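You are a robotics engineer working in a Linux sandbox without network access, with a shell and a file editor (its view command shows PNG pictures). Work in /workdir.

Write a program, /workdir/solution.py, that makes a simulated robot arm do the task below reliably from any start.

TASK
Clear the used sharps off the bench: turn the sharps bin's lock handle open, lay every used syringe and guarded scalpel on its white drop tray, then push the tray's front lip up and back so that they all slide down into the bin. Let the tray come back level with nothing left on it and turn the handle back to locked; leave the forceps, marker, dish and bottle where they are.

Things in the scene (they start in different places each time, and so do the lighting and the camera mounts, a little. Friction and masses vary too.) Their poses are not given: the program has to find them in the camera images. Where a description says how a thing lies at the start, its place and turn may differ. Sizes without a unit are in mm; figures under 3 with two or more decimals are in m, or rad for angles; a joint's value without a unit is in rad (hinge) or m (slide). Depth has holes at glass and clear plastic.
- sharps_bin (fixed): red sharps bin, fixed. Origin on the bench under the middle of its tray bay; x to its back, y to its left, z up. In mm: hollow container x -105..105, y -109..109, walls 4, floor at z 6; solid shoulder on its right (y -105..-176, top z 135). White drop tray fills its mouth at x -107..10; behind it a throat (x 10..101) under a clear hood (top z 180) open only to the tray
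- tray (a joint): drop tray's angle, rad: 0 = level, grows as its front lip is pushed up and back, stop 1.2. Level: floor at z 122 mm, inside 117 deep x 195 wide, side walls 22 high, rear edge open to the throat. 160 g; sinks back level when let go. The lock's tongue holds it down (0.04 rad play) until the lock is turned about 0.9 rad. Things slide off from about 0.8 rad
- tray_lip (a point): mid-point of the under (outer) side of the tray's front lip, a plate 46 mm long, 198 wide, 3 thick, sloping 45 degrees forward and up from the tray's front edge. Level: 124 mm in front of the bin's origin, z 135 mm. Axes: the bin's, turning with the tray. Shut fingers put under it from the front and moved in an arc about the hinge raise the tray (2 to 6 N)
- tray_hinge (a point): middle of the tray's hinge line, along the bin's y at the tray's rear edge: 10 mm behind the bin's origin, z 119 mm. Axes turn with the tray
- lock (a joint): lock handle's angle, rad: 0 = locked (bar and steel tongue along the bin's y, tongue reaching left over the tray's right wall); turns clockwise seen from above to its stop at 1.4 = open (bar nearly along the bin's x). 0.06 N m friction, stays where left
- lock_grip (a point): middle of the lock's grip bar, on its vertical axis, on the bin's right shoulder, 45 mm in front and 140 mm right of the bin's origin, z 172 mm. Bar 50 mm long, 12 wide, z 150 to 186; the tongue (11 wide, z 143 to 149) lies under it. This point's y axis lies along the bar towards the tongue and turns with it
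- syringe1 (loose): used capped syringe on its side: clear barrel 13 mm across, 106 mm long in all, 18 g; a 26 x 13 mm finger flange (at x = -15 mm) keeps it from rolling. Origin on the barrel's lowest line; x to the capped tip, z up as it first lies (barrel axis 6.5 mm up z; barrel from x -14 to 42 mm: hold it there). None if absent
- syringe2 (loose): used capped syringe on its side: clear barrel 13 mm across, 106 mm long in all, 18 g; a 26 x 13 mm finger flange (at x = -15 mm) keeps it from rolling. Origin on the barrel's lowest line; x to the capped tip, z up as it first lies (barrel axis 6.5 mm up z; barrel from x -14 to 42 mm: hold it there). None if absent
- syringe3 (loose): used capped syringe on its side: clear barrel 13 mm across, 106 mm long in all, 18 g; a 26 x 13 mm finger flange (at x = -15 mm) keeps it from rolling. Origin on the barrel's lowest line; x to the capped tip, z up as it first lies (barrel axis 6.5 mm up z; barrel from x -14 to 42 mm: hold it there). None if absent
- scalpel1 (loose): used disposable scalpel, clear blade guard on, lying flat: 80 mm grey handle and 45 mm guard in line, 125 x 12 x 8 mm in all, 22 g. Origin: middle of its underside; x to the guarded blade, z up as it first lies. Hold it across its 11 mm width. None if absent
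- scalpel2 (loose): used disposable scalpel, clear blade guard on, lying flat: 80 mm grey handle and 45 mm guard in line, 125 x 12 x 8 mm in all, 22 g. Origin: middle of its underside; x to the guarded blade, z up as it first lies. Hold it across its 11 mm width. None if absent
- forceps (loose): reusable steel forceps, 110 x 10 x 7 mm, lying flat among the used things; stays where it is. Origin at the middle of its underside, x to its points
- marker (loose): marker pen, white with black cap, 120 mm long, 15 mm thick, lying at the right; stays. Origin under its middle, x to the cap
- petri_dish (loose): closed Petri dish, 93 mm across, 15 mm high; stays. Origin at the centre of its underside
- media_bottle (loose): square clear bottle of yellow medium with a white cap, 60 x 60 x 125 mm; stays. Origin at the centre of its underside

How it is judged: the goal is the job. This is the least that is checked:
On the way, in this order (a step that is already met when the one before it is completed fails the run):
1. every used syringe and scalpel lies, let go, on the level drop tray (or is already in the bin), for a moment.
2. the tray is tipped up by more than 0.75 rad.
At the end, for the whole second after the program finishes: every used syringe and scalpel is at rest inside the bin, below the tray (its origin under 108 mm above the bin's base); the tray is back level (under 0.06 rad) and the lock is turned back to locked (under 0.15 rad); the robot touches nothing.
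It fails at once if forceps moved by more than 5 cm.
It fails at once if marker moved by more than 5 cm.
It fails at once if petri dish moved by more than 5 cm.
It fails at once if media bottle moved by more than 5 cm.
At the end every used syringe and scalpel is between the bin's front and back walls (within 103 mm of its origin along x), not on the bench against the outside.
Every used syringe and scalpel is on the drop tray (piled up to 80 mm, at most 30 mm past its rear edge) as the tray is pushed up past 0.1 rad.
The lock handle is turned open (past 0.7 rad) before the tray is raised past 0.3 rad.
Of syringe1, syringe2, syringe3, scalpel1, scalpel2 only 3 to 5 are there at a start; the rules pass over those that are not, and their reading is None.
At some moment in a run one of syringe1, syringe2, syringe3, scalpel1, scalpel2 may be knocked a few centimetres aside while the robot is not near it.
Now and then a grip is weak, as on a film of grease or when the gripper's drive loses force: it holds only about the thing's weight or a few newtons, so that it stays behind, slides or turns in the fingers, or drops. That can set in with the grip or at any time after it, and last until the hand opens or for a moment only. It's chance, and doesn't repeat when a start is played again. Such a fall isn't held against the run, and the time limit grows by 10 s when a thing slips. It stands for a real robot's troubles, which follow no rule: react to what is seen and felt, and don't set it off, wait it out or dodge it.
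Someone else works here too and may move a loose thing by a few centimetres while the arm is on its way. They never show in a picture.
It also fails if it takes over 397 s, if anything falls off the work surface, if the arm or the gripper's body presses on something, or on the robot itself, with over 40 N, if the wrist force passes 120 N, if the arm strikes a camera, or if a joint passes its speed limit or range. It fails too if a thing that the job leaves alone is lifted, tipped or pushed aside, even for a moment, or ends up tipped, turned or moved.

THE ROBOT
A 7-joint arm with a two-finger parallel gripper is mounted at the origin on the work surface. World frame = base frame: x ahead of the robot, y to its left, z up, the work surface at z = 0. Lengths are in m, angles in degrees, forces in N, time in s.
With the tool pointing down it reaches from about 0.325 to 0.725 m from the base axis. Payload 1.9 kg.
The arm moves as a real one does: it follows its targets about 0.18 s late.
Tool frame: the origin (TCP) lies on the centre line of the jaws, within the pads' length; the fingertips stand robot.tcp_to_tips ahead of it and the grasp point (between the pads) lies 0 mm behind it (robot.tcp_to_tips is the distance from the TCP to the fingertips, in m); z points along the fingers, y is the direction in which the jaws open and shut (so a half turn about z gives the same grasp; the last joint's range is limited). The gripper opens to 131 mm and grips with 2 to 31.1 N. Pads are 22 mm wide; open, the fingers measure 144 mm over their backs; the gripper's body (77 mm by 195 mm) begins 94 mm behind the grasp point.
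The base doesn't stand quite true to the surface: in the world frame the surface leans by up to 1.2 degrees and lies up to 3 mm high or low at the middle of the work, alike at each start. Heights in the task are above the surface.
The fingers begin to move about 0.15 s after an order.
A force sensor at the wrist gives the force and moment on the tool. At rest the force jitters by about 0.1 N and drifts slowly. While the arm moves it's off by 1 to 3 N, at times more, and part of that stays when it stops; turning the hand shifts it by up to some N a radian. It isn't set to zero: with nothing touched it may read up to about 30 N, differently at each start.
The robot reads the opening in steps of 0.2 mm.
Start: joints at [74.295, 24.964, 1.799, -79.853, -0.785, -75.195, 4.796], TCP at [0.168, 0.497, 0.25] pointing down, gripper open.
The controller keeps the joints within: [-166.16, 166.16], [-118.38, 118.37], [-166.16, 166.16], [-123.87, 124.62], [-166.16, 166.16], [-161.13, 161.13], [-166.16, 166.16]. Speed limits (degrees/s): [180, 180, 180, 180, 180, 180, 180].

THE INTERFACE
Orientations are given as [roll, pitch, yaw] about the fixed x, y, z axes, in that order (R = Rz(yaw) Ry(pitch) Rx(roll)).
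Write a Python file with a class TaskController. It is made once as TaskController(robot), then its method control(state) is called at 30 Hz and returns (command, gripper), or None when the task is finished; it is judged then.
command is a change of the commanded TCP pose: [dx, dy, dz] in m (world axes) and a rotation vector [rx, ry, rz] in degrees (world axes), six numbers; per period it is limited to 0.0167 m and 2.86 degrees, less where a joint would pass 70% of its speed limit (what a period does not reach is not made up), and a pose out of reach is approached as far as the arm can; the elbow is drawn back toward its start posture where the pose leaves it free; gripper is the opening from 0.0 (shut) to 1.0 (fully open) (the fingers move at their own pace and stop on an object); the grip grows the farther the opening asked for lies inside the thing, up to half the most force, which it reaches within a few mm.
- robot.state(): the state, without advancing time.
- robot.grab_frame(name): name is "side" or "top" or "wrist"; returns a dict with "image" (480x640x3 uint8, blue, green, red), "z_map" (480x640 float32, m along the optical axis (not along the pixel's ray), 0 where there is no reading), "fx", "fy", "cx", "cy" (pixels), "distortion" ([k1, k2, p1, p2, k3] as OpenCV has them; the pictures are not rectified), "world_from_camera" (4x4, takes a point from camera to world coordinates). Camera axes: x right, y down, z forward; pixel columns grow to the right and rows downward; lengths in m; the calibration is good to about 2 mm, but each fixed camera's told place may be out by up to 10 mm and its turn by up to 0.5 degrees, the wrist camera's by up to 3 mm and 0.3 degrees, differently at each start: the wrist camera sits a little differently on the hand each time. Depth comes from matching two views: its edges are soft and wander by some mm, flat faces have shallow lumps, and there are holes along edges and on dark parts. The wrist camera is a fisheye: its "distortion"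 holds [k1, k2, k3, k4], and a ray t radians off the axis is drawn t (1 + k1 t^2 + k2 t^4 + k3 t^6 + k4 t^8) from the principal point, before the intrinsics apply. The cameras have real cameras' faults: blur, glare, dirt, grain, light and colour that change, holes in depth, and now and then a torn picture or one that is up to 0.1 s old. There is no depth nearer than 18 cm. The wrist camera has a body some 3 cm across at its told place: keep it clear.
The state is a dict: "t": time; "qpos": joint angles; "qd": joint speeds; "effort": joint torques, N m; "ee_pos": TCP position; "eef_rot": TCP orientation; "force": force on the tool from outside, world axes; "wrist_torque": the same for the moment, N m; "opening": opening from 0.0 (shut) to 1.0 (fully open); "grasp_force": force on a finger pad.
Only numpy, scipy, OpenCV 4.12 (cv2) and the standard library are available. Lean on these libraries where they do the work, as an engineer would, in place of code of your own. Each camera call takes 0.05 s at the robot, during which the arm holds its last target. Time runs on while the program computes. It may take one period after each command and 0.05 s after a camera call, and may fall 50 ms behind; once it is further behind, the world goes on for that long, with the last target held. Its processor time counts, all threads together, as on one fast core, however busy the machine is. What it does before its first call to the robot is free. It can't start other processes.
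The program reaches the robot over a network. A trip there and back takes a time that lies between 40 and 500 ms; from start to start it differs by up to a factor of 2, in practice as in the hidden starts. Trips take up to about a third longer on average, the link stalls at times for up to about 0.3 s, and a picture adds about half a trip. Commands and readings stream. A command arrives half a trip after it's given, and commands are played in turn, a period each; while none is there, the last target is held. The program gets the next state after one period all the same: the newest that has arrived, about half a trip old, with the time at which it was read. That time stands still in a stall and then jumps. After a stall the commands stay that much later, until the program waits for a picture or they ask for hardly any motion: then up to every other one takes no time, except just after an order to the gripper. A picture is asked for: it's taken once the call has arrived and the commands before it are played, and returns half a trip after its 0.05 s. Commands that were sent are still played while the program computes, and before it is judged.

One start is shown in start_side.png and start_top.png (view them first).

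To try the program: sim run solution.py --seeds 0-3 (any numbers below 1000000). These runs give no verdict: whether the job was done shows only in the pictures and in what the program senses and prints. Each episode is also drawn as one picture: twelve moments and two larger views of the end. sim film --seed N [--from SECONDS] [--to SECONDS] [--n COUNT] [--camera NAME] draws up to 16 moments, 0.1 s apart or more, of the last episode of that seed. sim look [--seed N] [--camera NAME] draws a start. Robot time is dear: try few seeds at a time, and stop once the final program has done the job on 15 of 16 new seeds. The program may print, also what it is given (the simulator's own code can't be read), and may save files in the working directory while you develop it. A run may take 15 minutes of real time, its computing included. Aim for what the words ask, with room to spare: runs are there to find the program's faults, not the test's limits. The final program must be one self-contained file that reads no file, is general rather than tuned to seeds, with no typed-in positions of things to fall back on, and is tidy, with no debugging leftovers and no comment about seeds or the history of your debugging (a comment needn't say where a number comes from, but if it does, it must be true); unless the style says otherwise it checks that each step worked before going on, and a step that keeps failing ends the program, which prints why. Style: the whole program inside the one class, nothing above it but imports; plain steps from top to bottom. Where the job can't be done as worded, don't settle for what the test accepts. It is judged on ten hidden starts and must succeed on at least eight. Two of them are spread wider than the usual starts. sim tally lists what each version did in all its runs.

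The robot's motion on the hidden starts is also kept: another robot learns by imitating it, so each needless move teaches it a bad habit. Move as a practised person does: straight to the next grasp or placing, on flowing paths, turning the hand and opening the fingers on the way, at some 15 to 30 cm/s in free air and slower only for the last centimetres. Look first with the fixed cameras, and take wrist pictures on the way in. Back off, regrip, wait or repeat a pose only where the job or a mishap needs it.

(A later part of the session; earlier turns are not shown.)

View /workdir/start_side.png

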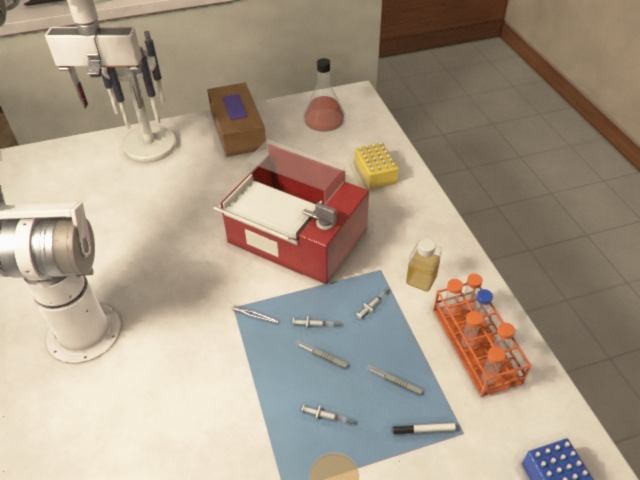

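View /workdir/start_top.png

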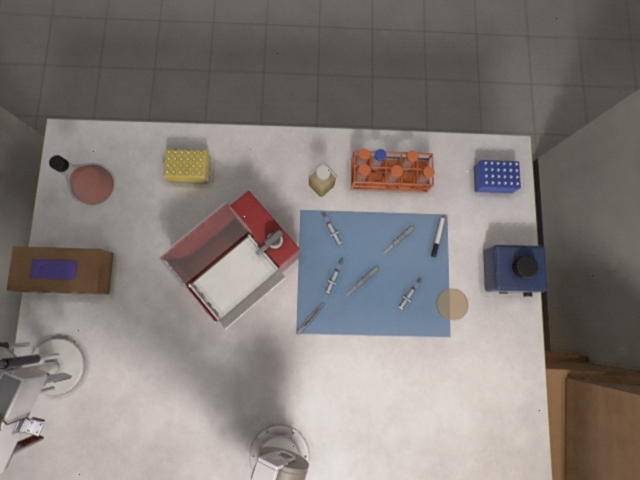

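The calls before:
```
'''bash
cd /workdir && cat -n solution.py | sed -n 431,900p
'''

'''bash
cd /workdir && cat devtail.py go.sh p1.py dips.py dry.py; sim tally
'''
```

```text
   431	        start = leave[-1][0] if leave else self.pose
   432	        arrive = [(self.raised(goal, 0.016), self.MEDIUM), (goal, self.SLOW)] if land else [(goal, self.FAST)]
   433	        bend = []
   434	        x, y = self.to_bin(start[:2])
   435	        if self.load and y < -0.125 and np.interp(-0.125, [y, 0], [x, -0.057]) > -0.135:
   436	            # Pass in front of the shoulder, so that a slipping sharp cannot land on it.
   437	            corner = self.at_bin([-0.135, -0.125, 0], 0)[:2]
   438	            done, left = np.linalg.norm(corner - start[:2]), np.linalg.norm(goal[:2] - corner)
   439	            bend = [np.r_[corner, 0, start[3:] + (goal - start)[3:] * done / (done + left)]]
   440	        ends = np.array([self.pose, start, goal])
   441	        at_ends = np.c_[[max(self.room(end, width), 0.002) for end in ends]]
   442	        rises, falls = ([low] + [h for h in (0.09, 0.13, 0.17, 0.20, 0.22, 0.25) if h > low + 0.01]
   443	                        for low in (start[2] + 0.03 * bool(leave), goal[2] + 0.045 * land))
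   444	        best_spare, best = -np.inf, None
   445	        for rise, fall in sorted(itertools.product(rises, falls), key=sum):
   446	            tops = [self.raised(start, rise - start[2]), *(self.raised(b, max(rise, fall)) for b in bend),
   447	                    self.raised(goal, fall - goal[2])]
   448	            path = self.trajectory(leave + [(top, self.FAST) for top in tops] + arrive)
   449	            # Straight above an end the hand is as free as it is there; the margin grows from that.
   450	            aside = np.linalg.norm((path - ends[:, None]) * [1, 1, 0, 0.001, 0.002, 0.002], axis=2)
   451	            margins = np.minimum((0.3 * aside + at_ends - 0.003).min(axis=0), self.MARGIN)
   452	            first = np.argmax(path[:, 2] > start[2] + 0.005) if len(leave) > 1 else 0
   453	            spare = 0.0 if self.reachable(path, slack=4) else -0.02
   454	            for index in range(len(path) - 1, first, -2):
   455	                if spare > best_spare and aside[:, index].min() > 0.002:
   456	                    spare = min(spare, self.room(path[index], width) - margins[index])
   457	            if spare > best_spare:
   458	                best_spare, best = spare, path
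   459	            if spare >= 0:
   460	                break
   461	        if best_spare < -0.025:
   462	            raise self.Failure("there is no clear way for the hand")
   463	        return (yield from self.follow(best, stop, gap))
   464	
   465	    def way_out(self, width):
   466	        """The first legs out of a tight place: up, and aside if the sharp in the hand is under something."""
   467	        if not self.load and self.room(self.pose, width) > self.MARGIN:
   468	            return []
   469	        up = self.raised(self.pose, 0.02 if self.load else 0.015)
   470	        if self.load and self.room(up, width) < 0.005:
   471	            shifts = sorted((distance - 2 * min(self.room(pose, width), self.MARGIN + 0.003), tuple(pose))
   472	                            for distance in (0.02, 0.035, 0.05, 0.07, 0.09) for angle in range(0, 360, 30)
   473	                            for pose in [up + np.r_[distance * self.heading(angle), 0, 0, 0, 0]]
   474	                            if self.reachable(pose, slack=2) and self.room(pose, width) > 0.008
   475	                            and self.room((pose + up) / 2, width) > self.room(up, width) - 0.001)
   476	            if shifts:
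   477	                return [(up, 2 * self.SLOW), (np.array(shifts[0][1]), self.MEDIUM)]
   478	        return [(up, 2 * self.SLOW)]
   479	
   480	    def move(self, legs, stop=None, turn_speed=TURN_SPEED):
   481	        return (yield from self.follow(self.trajectory(legs, turn_speed), stop))
   482	
   483	    def trajectory(self, legs, turn_speed=TURN_SPEED):
   484	        """One pose per period through (pose, speed) legs, with corners and ends smoothed."""
   485	        poses, speeds = [self.pose], []
   486	        for pose, speed in legs:
   487	            poses.extend(np.linspace(poses[-1], pose, 9)[1:])
   488	            speeds.extend([speed] * 8)
   489	        changes = np.diff(poses, axis=0)
   490	        swings = np.diff(np.unwrap(self.joints(poses), period=360, axis=0), axis=0)
   491	        durations = np.max([np.linalg.norm(changes[:, :3], axis=1) / speeds,
   492	                            np.linalg.norm(changes[:, 3:], axis=1) / turn_speed,
   493	                            abs(swings).max(axis=1) / self.JOINT_SPEED], axis=0)
   494	        times = np.r_[0, np.cumsum(durations + 1e-6)]
   495	        window = np.hanning(17)[1:-1]
   496	        clock = np.arange(-len(window) + 2, np.ceil(times[-1] * self.RATE) + len(window)) / self.RATE
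   497	        return np.column_stack([np.convolve(np.interp(clock, times, column), window / window.sum(), "valid")
   498	                                for column in np.transpose(poses)])
   499	
   500	    def follow(self, path, stop=None, gap=None):
   501	        """Play a path, setting `gap` on the way; brake and return True if `stop` says so."""
   502	        for index, pose in enumerate(path):
   503	            if stop and stop():
   504	                for step in np.outer(np.linspace(0.8, 0, 5), self.velocity):
   505	                    yield self.command(self.pose + step)
   506	                return True
   507	            if gap is not None and index == len(path) // 2:
   508	                self.gap = gap
   509	            yield self.command(pose)
   510	        return False
   511	
   512	    def command(self, pose):
   513	        turn = (self.rotation(pose) * self.rotation(self.pose).inv()).as_rotvec(degrees=True)
   514	        self.velocity, self.pose = pose - self.pose, pose
   515	        return np.r_[self.lean.apply(self.velocity[:3]), self.lean.apply(turn)]
   516	
   517	    def wait(self, seconds, until=None):
   518	        """Hold still; return True as soon as `until` is met."""
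   519	        for _ in range(round(seconds * self.RATE)):
   520	            if until and until():
   521	                return True
   522	            yield self.command(self.pose)
   523	        return False
   524	
   525	    def set_gap(self, gap, seconds):
   526	        self.gap = gap
   527	        yield from self.wait(seconds)
   528	
   529	    def force_guard(self, limit):
   530	        rest = np.array(self.state["force"])
   531	        return lambda: np.linalg.norm(self.state["force"] - rest) > limit
   532	
   533	    def opening(self):
   534	        return self.state["opening"] * self.FULL_GAP
   535	
   536	    def measured_pose(self):
   537	        hand = Rotation.from_euler("xyz", self.state["eef_rot"], degrees=True)
   538	        angles = (self.lean.inv() * hand * Rotation.from_rotvec([np.pi, 0, 0])).as_euler("ZXY", degrees=True)
   539	        return np.r_[self.lean.inv().apply(self.state["ee_pos"] - np.array([0, 0, self.BENCH_OFFSET])), angles]
   540	
   541	    # ------------------------------------------------------------------ frames
   542	
   543	    @staticmethod
   544	    def rotation(pose):
   545	        return Rotation.from_euler("ZXY", pose[..., 3:], degrees=True) * Rotation.from_quat([1, 0, 0, 0])
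   546	
   547	    @staticmethod
   548	    def heading(degrees):
   549	        return np.array([np.cos(np.radians(degrees)), np.sin(np.radians(degrees))])
   550	
   551	    @staticmethod
   552	    def raised(pose, height):
   553	        return pose + [0, 0, height, 0, 0, 0]
   554	
   555	    def axes(self, degrees):
   556	        return np.array([self.heading(degrees), self.heading(degrees + 90)])
   557	
   558	    def at_bin(self, point, yaw, pitch=0):
   559	        """The hand pose at a point and yaw that are given in the bin's frame."""
   560	        return np.r_[self.bin[:2] + point[:2] @ self.axes(self.bin[2]), point[2], self.bin[2] + yaw, 0, pitch]
   561	
   562	    def to_bin(self, xy):
   563	        return (xy - self.bin[:2]) @ self.axes(self.bin[2]).T
   564	
   565	    # ------------------------------------------------------------------ cameras
   566	
   567	    def shoot(self, name):
   568	        """A picture with its camera's pose in the bench frame; a fixed camera is levelled on the bench."""
   569	        frame = self.robot.grab_frame(name)
   570	        told = np.asarray(frame["world_from_camera"])
   571	        shot = dict(name=name, image=frame["image"], depth=frame["z_map"],
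   572	                    K=np.array([[frame["fx"], 0, frame["cx"]], [0, frame["fy"], frame["cy"]], [0, 0, 1.0]]),
   573	                    D=np.array(frame["distortion"], float), R=self.lean.inv().as_matrix() @ told[:3, :3],
   574	                    t=self.lean.inv().apply(told[:3, 3] - [0, 0, self.BENCH_OFFSET]))
   575	        if name != "wrist":
   576	            points = self.cloud(shot, 6)[0]
   577	            points = points[(abs(points[:, 2]) < 0.035) & (abs(points[:, 0] - 0.45) < 0.35)] - shot["t"]
   578	            basis, flat = np.c_[points[:, :2], np.ones(len(points))], np.ones(len(points), bool)
   579	            for tolerance in (0.012, 0.007, 0.006):
   580	                plane = np.linalg.lstsq(basis[flat], points[flat, 2], rcond=None)[0]
   581	                flat = abs(basis @ plane - points[:, 2]) < tolerance
   582	            if flat.sum() > 300:
   583	                shot["R"] = Rotation.from_rotvec([-plane[1], plane[0], 0]).as_matrix() @ shot["R"]
   584	                shot["t"][2] = -plane[2]
   585	        return shot
   586	
   587	    def wrist_picture(self):
   588	        """A wrist picture at rest. The fingers that show in it tell how far aside the camera sits."""
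   589	        yield from self.wait(0.2)
   590	        shot = self.shoot("wrist")
   591	        self.state = self.robot.state()
   592	        hand = self.measured_pose()
   593	        self.camera_mount = self.rotation(hand).inv().apply(shot["t"] - hand[:3])
   594	        error = hand - self.pose
   595	        error[3] = (error[3] + 180) % 360 - 180
   596	        # Keep the pose on record true to the arm; a small error is partly the arm still settling.
   597	        self.pose = self.pose + error * (1.0 if np.linalg.norm(error[:3]) > 0.002 else 0.4)
   598	
   599	        y, z = np.meshgrid(np.arange(-0.03, 0.03, 0.00025), np.arange(-0.02, 0.007, 0.002))
   600	        pads = hand[:3] + self.rotation(hand).apply(np.c_[np.full(y.size, -0.011), y.ravel(), z.ravel()])
   601	        pixels = cv2.fisheye.projectPoints((pads - shot["t"])[None] @ shot["R"], np.zeros(3), np.zeros(3),
   602	                                           shot["K"], shot["D"])[0]
   603	        strip = cv2.remap(shot["image"], np.float32(pixels.reshape(*y.shape, 2)), None, cv2.INTER_LINEAR)
   604	        rise = gaussian_filter1d(np.sqrt(np.median(strip.max(axis=2), axis=0)), 2, order=1)
   605	        left, right = (y[0, np.argmax(np.where(abs(y[0] + side * self.opening() / 2) < 0.006, side * rise, -1))]
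   606	                       for side in (1, -1))
   607	        if self.opening() > 0.02 and abs(right - left - self.opening()) < 0.002:
   608	            self.wrist_shifts.append((left + right) / 2)
   609	        shot["t"] = shot["t"] - self.rotation(hand).apply([0, np.median(self.wrist_shifts or [0]), 0])
   610	        return shot
   611	
   612	    @staticmethod
   613	    def cloud(shot, stride, solid=False):
   614	        """Points and colours from a fixed camera; `solid` keeps only surfaces well above the bench."""
   615	        depth = shot["depth"]
   616	        valid = depth > 0
   617	        if solid:
   618	            square = np.ones((3, 3))
   619	            valid &= cv2.dilate(depth, square) - cv2.erode(np.where(valid, depth, np.float32(9)), square) < 0.03
   620	            down = shot["R"][2] @ np.linalg.inv(shot["K"])
   621	            slope = down[0] * np.arange(depth.shape[1]) + down[1] * np.arange(depth.shape[0])[:, None]
   622	            valid &= shot["t"][2] + depth * (slope + down[2]) > 0.02
   623	        v, u = np.multiply(np.nonzero(valid[::stride, ::stride]), stride)
   624	        rays = cv2.undistortPoints(np.c_[u, v].astype(float)[:, None], shot["K"], shot["D"])[:, 0]
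   625	        points = np.c_[rays, np.ones(len(rays))] * depth[v, u, None]
   626	        return points @ shot["R"].T + shot["t"], shot["image"][v, u]
   627	
   628	    def overhead(self, shot, centre, angle, z, half, step):
   629	        """Colour, depth holes and height over a level plane, seen from straight above.
   630	
   631	        Columns run along `angle`, rows to its left; `half` is the half size in pixels of `step` m.
   632	        """
   633	        u, v = np.c_[self.axes(angle), [0, 0]] * step
   634	        corner = np.r_[centre, z] - half[0] * u - half[1] * v
   635	        to_camera = shot["R"].T @ np.column_stack([u, v, corner - shot["t"]])
   636	        lens = cv2.fisheye if shot["name"] == "wrist" else cv2
   637	        size = (2 * half[0] + 1, 2 * half[1] + 1)
   638	        maps = lens.initUndistortRectifyMap(shot["K"], shot["D"], np.linalg.inv(to_camera), np.eye(3),
   639	                                            size, cv2.CV_32FC1)
   640	        colour = cv2.remap(shot["image"], *maps, cv2.INTER_LINEAR, borderMode=cv2.BORDER_REPLICATE)
   641	        depth = cv2.remap(shot["depth"], *maps, cv2.INTER_NEAREST)
   642	        plane = to_camera[2, 0] * np.arange(size[0]) + to_camera[2, 1] * np.arange(size[1])[:, None]
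   643	        height = (1 - depth / (plane + to_camera[2, 2])) * (shot["t"][2] - z)
   644	        # The label on a syringe's barrel splits its hole lengthwise; closing joins the halves.
   645	        brush = cv2.getStructuringElement(cv2.MORPH_ELLIPSE, (2 * round(0.004 / step) + 1,) * 2)
   646	        holes = cv2.morphologyEx(np.float32(depth == 0), cv2.MORPH_CLOSE, brush)
   647	        return colour.astype(np.float32), holes, np.where(holes, np.inf, height)
   648	
   649	    @staticmethod
   650	    def redness(colour):
   651	        blue, green, red = np.moveaxis(np.asarray(colour, np.float32), -1, 0)
   652	        return (red - green - 0.7 * abs(green - blue)) / (red + green + 20)
   653	
   654	    # ------------------------------------------------------------------ finding the bin
   655	
   656	    def find_bin(self, shots):
   657	        """The bin's rough [x, y, yaw]: its red shoulder with the tray beside it, both at their height."""
   658	        cell, low, size = 0.006, np.array([0.1, -0.6]), (140, 210)
   659	        maps = np.zeros(size + (2,), np.float32)
   660	        for shot in shots:
   661	            points, colours = self.cloud(shot, 1, solid=True)
   662	            index = ((points[:, :2] - low) / cell).round().astype(int)
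   663	            high = (abs(points[:, 2] - 0.132) < 0.018) & (index >= 0).all(axis=1) & (index < size).all(axis=1)
   664	            maps[(*index[high].T, 0)] = 1
   665	            maps[(*index[high & (self.redness(colours) > 0.12)].T, 1)] = 1
   666	        maps = cv2.morphologyEx(maps, cv2.MORPH_CLOSE, np.ones((2, 2)))
   667	        grid = np.moveaxis(np.mgrid[-36:37, -36:37], 0, -1) * cell
   668	        best_score, best = 0.6, None
   669	        for yaw in range(-90, 120, 3):
   670	            x, y = np.moveaxis(grid @ self.axes(yaw).T, -1, 0)
   671	            shoulder = (abs(x) < 0.105) & (abs(y + 0.1425) < 0.0335)
   672	            tray = (abs(x + 0.062) < 0.072) & (abs(y) < 0.105)
   673	            around = (abs(x + 0.012) < 0.145) & (abs(y + 0.033) < 0.168) & ~shoulder & ~tray
   674	            template = np.dstack([(shoulder | tray) * 1.0 - around, shoulder * 2.0 - around - tray])
   675	            scores = cv2.matchTemplate(maps, np.float32(template / (3 * shoulder.sum())), cv2.TM_CCORR)
   676	            if scores.max() > best_score:
   677	                peak = np.array(np.unravel_index(scores.argmax(), scores.shape))
   678	                best_score, best = scores.max(), np.r_[low + (peak + 36) * cell, yaw]
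   679	        return best
   680	
   681	    def fit_bin(self, shot):
   682	        """The bin's [x, y, yaw] from the front, back and right edges of its shoulder, or None."""
   683	        colour = self.overhead(shot, self.bin[:2], self.bin[2], self.SHOULDER_Z, (150, 220), 0.001)[0]
   684	        red = cv2.GaussianBlur(self.redness(colour), (0, 0), 1.2)
   685	        stations = [((x, y), (np.sign(x), 0)) for x in (-105, 105) for y in range(-164, -127, 3)]
   686	        stations += [((x, -176), (0, -1)) for x in range(-90, 91, 5) if abs(x + 45) > 32]
   687	        offsets, seen = np.arange(-30, 31), []
   688	        for point, normal in stations:
   689	            line = np.array(point) + np.outer(offsets, normal)
   690	            drop = -np.gradient(red[line[:, 1] + 220, line[:, 0] + 150])
   691	            peak = drop[2:-2].argmax() + 2
   692	            if drop[peak] > 0.015:
   693	                weights = np.maximum(drop[peak - 2:peak + 3], 0)
   694	                seen.append((*(weights @ line[peak - 2:peak + 3] / weights.sum()), *point, *normal))
   695	        if len(seen) < 0.6 * len(stations):
   696	            return None
   697	        edges, model, normals = np.split(np.array(seen), 3, axis=1)
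   698	
   699	        def misfit(p):
   700	            # Blur and rounded corners draw every edge of the red inwards by the same p[3].
   701	            return (((edges - p[:2]) @ self.axes(p[2]).T - model) * normals).sum(axis=1) + p[3]
   702	
   703	        fit = least_squares(misfit, [0, 0, 0, 2], loss="soft_l1", f_scale=0.5)
   704	        agree = abs(fit.fun) < 1.5
   705	        sides = [agree[(normals == normal).all(axis=1)].sum() for normal in ((1, 0), (-1, 0), (0, -1))]
   706	        if min(sides) < 6 or not -2 < fit.x[3] < 7:
   707	            return None
   708	        return np.r_[self.bin[:2] + fit.x[:2] / 1000 @ self.axes(self.bin[2]), self.bin[2] + fit.x[2]]
   709	
   710	    def map_obstacles(self):
   711	        """Points on the tops and sides of the bin and of everything else that stands on the bench."""
   712	        cell, low, size = 0.005, np.array([0.22, -0.75]), (150, 280)
   713	        points = self.clutter + np.r_[np.median(self.fixed_shifts or [[0, 0]], axis=0), 0]
   714	        x, y = self.to_bin(points[:, :2]).T
   715	        index = ((points[:, :2] - low) / cell).round().astype(int)
   716	        keep = ((index >= 0).all(axis=1) & (index < size).all(axis=1) & (abs(points[:, 2] - 0.14) < 0.11)
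   717	                & ~((abs(x + 0.018) < 0.138) & (abs(y + 0.033) < 0.156)))
   718	        heights = np.zeros(size, np.float32)
   719	        np.maximum.at(heights, tuple(index[keep].T), points[keep, 2])
   720	        heights = cv2.medianBlur(cv2.morphologyEx(heights, cv2.MORPH_CLOSE, np.ones((3, 3))), 3)
   721	
   722	        # A small high island is a bottle's cap; the clear body under it has no depth.
   723	        count, labels, stats, centres = cv2.connectedComponentsWithStats(np.uint8(heights > 0))
   724	        for label in range(1, count):
   725	            cap = (labels == label) & (heights > 0.105)
   726	            if stats[label, cv2.CC_STAT_AREA] < 160 and cap.sum() >= 10:
   727	                spread = np.linalg.norm(np.moveaxis(np.indices(size), 0, -1) - np.argwhere(cap).mean(axis=0), axis=2)
   728	                heights[labels == label] = 0
   729	                heights[spread * cell < 0.042] = 0.102
   730	                heights[spread * cell < 0.021] = 0.126
   731	
   732	        grid = low + np.moveaxis(np.indices(size), 0, -1) * cell
   733	        x, y = np.moveaxis(self.to_bin(grid), -1, 0)
   734	        for x0, x1, y0, y1, top in self.BIN_BLOCKS:
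   735	            heights[(x > x0 - 0.001) & (x < x1 + 0.001) & (y > y0 - 0.001) & (y < y1 + 0.001)] = top
   736	        foot, rods = cv2.erode(heights, np.ones((3, 3))), []
   737	        for drop in np.arange(0, 0.2, 0.012):
   738	            side = heights - drop > (foot if drop else 0)
   739	            rods.append(np.c_[grid[side], heights[side] - drop])
   740	        self.obstacles = np.vstack(rods)
   741	
   742	    # ------------------------------------------------------------------ finding the sharps
   743	
   744	    def draw_templates(self, step):
   745	        """For each sharp: weights on (depth hole, level ground, edge direction) around its clear part."""
   746	        y, u = np.mgrid[-20:21:step, -110:111:step].astype(np.float32)
   747	        templates = {}
   748	        for kind, model in self.SHARPS.items():
   749	            x, length = u + np.mean(model["clear"]), np.ptp(model["clear"])
   750	            side = model["width"] / 2
   751	            core = np.clip((length / 2 - abs(u)) / step + 0.5, 0, 1) * np.clip((side - abs(y)) / step + 0.5, 0, 1)
   752	            ring = (abs(u) < length / 2 + 9) * (abs(y) < side + 7) * (1 - core)
   753	            edges = np.zeros_like(x)
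   754	            for x0, x1, half in model["along"]:
   755	                edges += (x >= x0) * (x <= x1) * np.exp(-0.5 * (abs(y) - half) ** 2)
   756	            for at, y0, y1 in model["across"]:
   757	                edges -= (abs(y) >= y0) * (abs(y) <= y1) * np.exp(-0.5 * (x - at) ** 2)
   758	            layers = np.dstack([core / core.sum(), ring / ring.sum(), edges / abs(edges).sum()])
   759	            templates[kind, 0] = layers.astype(np.float32)
   760	            templates[kind, 180] = templates[kind, 0][:, ::-1].copy()
   761	        return templates
   762	
   763	    def sharps_on_bench(self, shots):
   764	        """The sharps that the fixed cameras show; the side camera is lined up with the top one on them."""
   765	        found = {shot["name"]: self.find_sharps(shot, np.array([0.52, -0.05]), (0.3, 0.54)) for shot in shots}
   766	        top, side = found.get("top", []), found["side"]
   767	        offsets = [a["clear"] - b["clear"] for a in top for b in side
   768	                   if np.linalg.norm(a["clear"] - b["clear"]) < 0.03]
   769	        shift = np.median(offsets or [[0, 0]], axis=0)
   770	        shots[-1]["t"][:2] += shift
   771	        for sharp in side:
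   772	            sharp["xy"] += shift
   773	            sharp["clear"] += shift
   774	        sharps = []
   775	        for sharp in sorted(top + side, key=lambda s: -s["score"]):
   776	            heights = (self.overhead(shot, sharp["clear"], 0, 0.007, (9, 9), 0.002)[2] for shot in shots)
   777	            seen_bare = any(np.mean(abs(height) < 0.025) > 0.9 for height in heights)
   778	            if not seen_bare and not self.known(sharp, sharps):
   779	                sharps.append(sharp)
   780	        return sharps
   781	
   782	    def known(self, sharp, others):
   783	        """Whether a sharp is one of the others, as far as the cameras agree."""
   784	        for other in others:
   785	            along, across = abs((sharp["clear"] - other["clear"]) @ self.axes(other["angle"]).T)
   786	            if along < 0.03 and across < 0.02 and abs(np.sin(np.radians(sharp["angle"] - other["angle"]))) < 0.4:
   787	                return True
   788	        return False
   789	
   790	    def find_sharps(self, shot, centre, half):
   791	        """Sharps in a window of a picture. Their clear parts are bar-shaped holes in the depth."""
   792	        size = tuple(round(h / 0.002) for h in half)
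   793	        _, holes, height = self.overhead(shot, centre, 0, 0.007, size, 0.002)
   794	        ground = (abs(height) < 0.025).astype(np.float32)
   795	        grid = np.moveaxis(np.mgrid[-16:17, -16:17], 0, -1)[..., ::-1] * 2.0
   796	        angles, scores = np.arange(0, 180, 10), []
   797	        for angle in angles:
   798	            u, v = abs(np.moveaxis(grid @ self.axes(angle).T, -1, 0))
   799	            core, flanks = (u < 23) & (v < 5), (u < 23) & (abs(v - 11) < 3)
   800	            scores.append(cv2.filter2D(holes, -1, core / core.sum())
   801	                          + cv2.filter2D(ground, -1, flanks / flanks.sum()) - 1)
   802	        best = np.max(scores, axis=0)
   803	        fits = []
   804	        while best.max() > 0.55 and len(fits) < 12:
   805	            row, column = np.unravel_index(best.argmax(), best.shape)
   806	            angle, peak = angles[np.argmax([s[row, column] for s in scores])], np.array([column, row])
   807	            fits.append(self.fit_sharp(shot, centre + (peak - size) * 0.002, angle, (20, 8)))
   808	            cv2.line(best, *np.int32(peak + np.outer([-13, 13], self.heading(angle))), 0, 11)
   809	        # Glare leaves holes with no outline, tubes stand in a rack, and the marker has a black cap.
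   810	        return [f for f in fits if f["hole"] > 0.5 and f["edge"] > 0.15 and f["score"] > 0.88
   811	                and (f["raised"] < 0.06 or f["hole"] > 0.7) and f["shade"] > 0.45]
   812	
   813	    def fit_sharp(self, shot, near, angle, search, holes_count=True):
   814	        """The kind, place and heading that best explain the picture around a likely clear part."""
   815	        step = 1 if shot["name"] == "wrist" else 2
   816	        templates = self.templates[step]
   817	
   818	        def attempt(turn, keys):
   819	            half = ((110 + search[0]) // step, (20 + search[1]) // step)
   820	            colour, holes, height = self.overhead(shot, near, turn, 0.007, half, step / 1000)
   821	            shade = cv2.GaussianBlur(np.log(colour + 15), (0, 0), 0.8)
   822	            across, along = ((g ** 2).mean(axis=2) for g in np.gradient(shade, axis=(0, 1)))
   823	            layers = np.float32(np.dstack([holes, abs(height) < 0.025,
   824	                                           (across - along) / (across + along + 0.03 ** 2)]))
   825	            used = layers * np.float32([holes_count, holes_count, 1])
   826	            scores = {key: cv2.matchTemplate(used, templates[key], cv2.TM_CCORR) for key in keys}
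   827	            key = max(scores, key=lambda k: scores[k].max())
   828	            row, column = np.unravel_index(scores[key].argmax(), scores[key].shape)
   829	            window = np.s_[row:row + 40 // step + 1, column:column + 220 // step + 1]
   830	            clear = near + (np.array([column, row]) * step - search) / 1000 @ self.axes(turn)
   831	            return scores[key].max(), turn, key, clear, layers[window], colour[window].mean(axis=2)
   832	
   833	        best = max((attempt(angle + turn, templates) for turn in (-5, 0, 5)), key=lambda a: a[0])
   834	        for turn in (4, 4, 2, 1):
   835	            best = max(best, *(attempt(best[1] + t, [best[2]]) for t in (-turn, turn)), key=lambda a: a[0])
   836	        _, turn, (kind, flip), clear, layers, grey = best
   837	        model, template = self.SHARPS[kind], templates[kind, flip]
   838	        core, ring, edge = (layers * template).sum(axis=(0, 1))
   839	        x = np.arange(-110, 111, step) * (1 - flip // 90) + np.mean(model["clear"])
   840	        body = (x > model["ends"][0] - 8) & (x < model["ends"][1] + 8)
   841	        spine = grey[16 // step:24 // step + 1, body].mean(axis=0)
   842	        darkest = np.convolve(spine, np.full(28 // step, step / 28), "valid").min()
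   843	        return dict(kind=kind, angle=(turn + flip) % 360, clear=clear, by_fixed=step > 1, shot=shot,
   844	                    xy=clear - np.mean(model["clear"]) / 1000 * self.heading(turn + flip),
   845	                    core=core, hole=core + ring - 1, edge=edge, score=core + ring - 1 + edge,
   846	                    raised=1 - layers[:, body, :2].sum(axis=2).mean(),
   847	                    shade=darkest / (grey * template[..., 1]).sum())
   848	
   849	    def crowding(self, sharp, hold):
   850	        """The share of the fingers' landing places that something low takes up in the wrist picture."""
   851	        if sharp["by_fixed"]:
   852	            return 0.0
   853	        spot = sharp["xy"] + hold / 1000 * self.heading(sharp["angle"])
   854	        colour, holes, _ = self.overhead(sharp["shot"], spot, sharp["angle"], 0.005, (40, 50), 0.001)
   855	        taken = np.maximum(self.ridges(colour) > 0.35, holes)[:, 27:54]
   856	        return max(taken[23:37].mean(), taken[64:78].mean())
   857	
   858	    @staticmethod
   859	    def ridges(colour):
   860	        """How much darker or brighter than their surroundings narrow things are, in log units."""
   861	        shade = cv2.GaussianBlur(np.log(colour.mean(axis=2) + 15), (0, 0), 1.0)
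   862	        return abs(shade - np.log(cv2.medianBlur(np.uint8(colour.mean(axis=2)), 31) + 15.0))
```

```text


import pickle, time
TRAYPIC=False
_Base = TaskController
class TaskController(_Base):
    def __init__(s, robot):
        s.L=[]; s.S=[]; s.E=[]
        s.fh=open('runs/last_%.2f.pkl'%time.time(),'wb'); s.n=[0,0,0]
        super().__init__(robot)
    def ev(s,*a):
        s.E.append((s.state['t'],len(s.L))+a)
    def shoot(s,name):
        shot=super().shoot(name); s.S.append((dict(shot,t=shot['t'].copy(),depth=shot['depth'].astype('f2')),s.pose.copy(),s.gap,len(s.L),s.robot.state(),None if getattr(s,'bin',None) is None else s.bin.copy())); return shot
    def look_closely(s,sharp,o):
        r=yield from super().look_closely(sharp,o)
        s.ev('look',{k:v for k,v in sharp.items() if k!='shot'},r and {k:v for k,v in r.items() if k!='shot'},len(s.S)-1)
        if r: print('%.1f'%s.state['t'],r['kind'],'d',np.round((r['xy']-sharp['xy'])*1000),'%.0f'%((r['angle']-(sharp['angle'] or 0)+180)%360-180),'h%.2f e%.2f s%.2f'%(r['hole'],r['edge'],r['shade']),end=' ')
        return r
    def plan_grasp(s,sharp):
        p=super().plan_grasp(sharp)
        if not sharp['by_fixed'] and p: print('room %.0f'%(p['room']*1000),np.round(p['grasp'][3:]),p.get('gap'),[round(float(s.crowding(sharp,h)),2) for h in s.SHARPS[sharp['kind']]['holds']]); s.ev('plan',p)
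        return p
    def empty_tray(s):
        if TRAYPIC: s.tray_is_bare(s.shoot('wrist'))
        yield from super().empty_tray()
    def control(s,st):
        try: r=super().control(st)
        except Exception:
            import traceback; print(traceback.format_exc()); r=None
        s.L.append((st,s.pose.copy(),s.gap,s.measured_pose(),s.steps.gi_yieldfrom.__name__ if s.steps.gi_yieldfrom else ''))
        if r is None or len(s.L)%15==0:
            pickle.dump((s.L[s.n[0]:],s.S[s.n[1]:],s.E[s.n[2]:]),s.fh); s.fh.flush(); s.n=[len(s.L),len(s.S),len(s.E)]
        if r is None:
            f0=np.array(s.L[0][0]['force']);pk={}
            for l in s.L: pk[l[4]]=max(pk.get(l[4],0),round(float(np.linalg.norm(l[0]['force']-f0))))
            print(pk,'shift',np.round(np.array(s.fixed_shifts)*1000).tolist(),'wrist',np.round(np.array(s.wrist_shifts)*1000,1).tolist())
        return r
#!/bin/bash
cat solution.py devtail.py > dev.py
for s in "$@"; do sim run dev.py --seeds $s-$s | grep -v '^1 run'; mv runs/last_* runs/r$s.pkl; done
s=open('solution.py').read()
def rep(a,b):
    global s
    assert s.count(a)==1,(a,s.count(a)); s=s.replace(a,b)
def fn(name,body):
    global s
    i=s.index(f'    def {name}(');import re
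    m=re.search(r'\n\n    (def |@|# ---)',s[i:]);j=i+m.start() if m else len(s)
    s=s[:i]+body.strip('\n')+(s[j:] if m else '\n')
def save(): open('solution.py','w').write(s)
from off import *
import glob,sys
n=0
for fn in (sys.argv[1:] or [f[6:-4] for f in sorted(glob.glob('runs/r*.pkl'))]):
    if fn in('9112',): continue
    L,S,E=run(fn);i=0
    while i<len(L):
        if L[i][4]=='load_tray' and L[i][2]==0 and L[i][0]['grasp_force']>12 and L[i][3][2]<.04:
            j=i
            while j<len(L) and L[j][2]==0 and L[j][0]['opening']*131>1: j+=1
            seg=L[i:j];n+=1;g=np.array([l[0]['grasp_force'] for l in seg]);o=np.array([l[0]['opening']*131 for l in seg])
            if len(g)>3 and g.min()<13:
                k=np.argmax(g<13);print(fn,'t %.1f'%seg[k][0]['t'],'after %.2f'%(seg[k][0]['t']-seg[0][0]['t']),'z %.0f'%(seg[k][3][2]*1000),'n',(g<13).sum(),'gf',g[k:k+12].round(1),'op %.1f->%.1f'%(o[2],o[-1]))
            i=j+15
        i+=1
print(n)
from off import *
from ik import fk,X,SG,Q0,R
import sys
class Dry(solution.TaskController):
    def measured_pose(s): return s.pose.copy() if hasattr(s,'pose') else super().measured_pose()
    def measure_bin(s):
        s.gap=s.LOCK_GAP
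        yield from s.move([(s.at_bin(s.LOCK + [0, 0.035, 0.075], 90), s.FAST)]); s.map_obstacles(); s.camera_mount=[.076,.008,-.166]
    def wrist_picture(s):
        yield from s.wait(.2); return None
    def look_closely(s,sharp,o):
        s.cur=sharp; return (yield from super().look_closely(sharp,o))
    def find_sharps(s,shot,*a,**k):
        if shot is None: return [dict(s.cur)]
        return [] if s.laid else super().find_sharps(shot,*a,**k)
    def crowding(s,*a): return 0.
    def tray_is_bare(s,*a): return True
    def count_on_tray(s,*a): return s.laid
    def opening(s): return .012
    def follow(s,path,stop=None,gap=None):
        if hasattr(s,'obstacles'):
            s.segs.append((path,s.gap,round(1000*min(s.room(p,max(s.gap,.013)) for p in path[6:-8:2])),time.process_time()-s.t0))
        r=yield from super().follow(path,stop,gap); s.t0=time.process_time(); return r
def ikrun(c,poses):
    q=Q0.copy();Q=[]
    for p in poses:
        P=c.lean.apply(p[:3])+[0,0,c.BENCH_OFFSET];Rt=c.lean*c.rotation(p)
        for it in range(2):
            pp,Rm=fk(np.vstack([q,q+np.eye(7)*.01]),X,SG);Rs=R.from_matrix(Rm)
            J=np.hstack([pp[1:]-pp[0],(Rs[1:]*Rs[0].inv()).as_rotvec()]).T/.01
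            e=np.r_[P-pp[0],(Rt*Rs[0].inv()).as_rotvec()];Ji=np.linalg.pinv(J)
            q=q+Ji@e+(np.eye(7)-Ji@J)@((Q0-q)*np.array([0,0,1,0,0,0,0]))*.02
        Q.append(q)
    return np.array(Q)
if __name__=='__main__':
  for sd in map(int,sys.argv[1:]):
    d=pickle.load(open(f'data/s{sd}.pkl','rb'));c=Dry(Fake(d));c.segs=[];c.t0=time.process_time();P=[]
    while c.control(d['state']) is not None: P.append(c.pose)
    P=np.array(P);Q=ikrun(c,P)
    print(sd,'T %.0f'%(len(P)/30),'qmin',Q.min(0).round(),'qmax',Q.max(0).round(),'qd',(abs(np.diff(Q[3:],axis=0)).max(0)*30).round())
    print('   ',' '.join('%d/%.0f%s'%(r,p[:,2].max()*100,'(%.2fs)'%t if t>.1 else '') for p,g,r,t in c.segs))
versions 1-3: 13 runs
version 4, cap.py: 28 runs, on seeds 12-39; peak wrist force 0 N, highest fall 0 mm, largest shift of a thing to be left alone 0 mm
version 5, touch.py: 1 runs, on seeds 1; peak wrist force 36 N, highest fall 0 mm, largest shift of a thing to be left alone 3 mm
version 6, dev.py: 1 runs, on seeds 4; peak wrist force 117 N, highest fall 0 mm, largest shift of a thing to be left alone 0 mm
version 7, dev.py: 1 runs, on seeds 4; peak wrist force 10 N, highest fall 75 mm, largest shift of a thing to be left alone 0 mm
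version 8, dev.py: 3 runs, on seeds 11-12,15; peak wrist force 16 N, highest fall 99 mm, largest shift of a thing to be left alone 0 mm
version 9, exp.py: 2 runs, on seeds 21,38; peak wrist force 15 N, highest fall 0 mm, largest shift of a thing to be left alone 0 mm
version 10, dev.py: 3 runs, on seeds 11,15,36; peak wrist force 120 N, highest fall 74 mm, largest shift of a thing to be left alone 0 mm
version 11, dev.py: 7 runs, on seeds 15,100-105; peak wrist force 27 N, highest fall 82 mm, largest shift of a thing to be left alone 0 mm
version 12, dev.py: 6 runs, on seeds 103,106-110; peak wrist force 14 N, highest fall 124 mm, largest shift of a thing to be left alone 0 mm
version 13, dev.py: 2 runs, on seeds 106,108; peak wrist force 18 N, highest fall 69 mm, largest shift of a thing to be left alone 0 mm
version 14, dev2.py: 1 runs, on seeds 109; peak wrist force 13 N, highest fall 69 mm, largest shift of a thing to be left alone 0 mm
version 15, dev3.py: 2 runs, on seeds 111-112; peak wrist force 28 N, highest fall 141 mm, largest shift of a thing to be left alone 0 mm
The program as it stands hasn't run.
```

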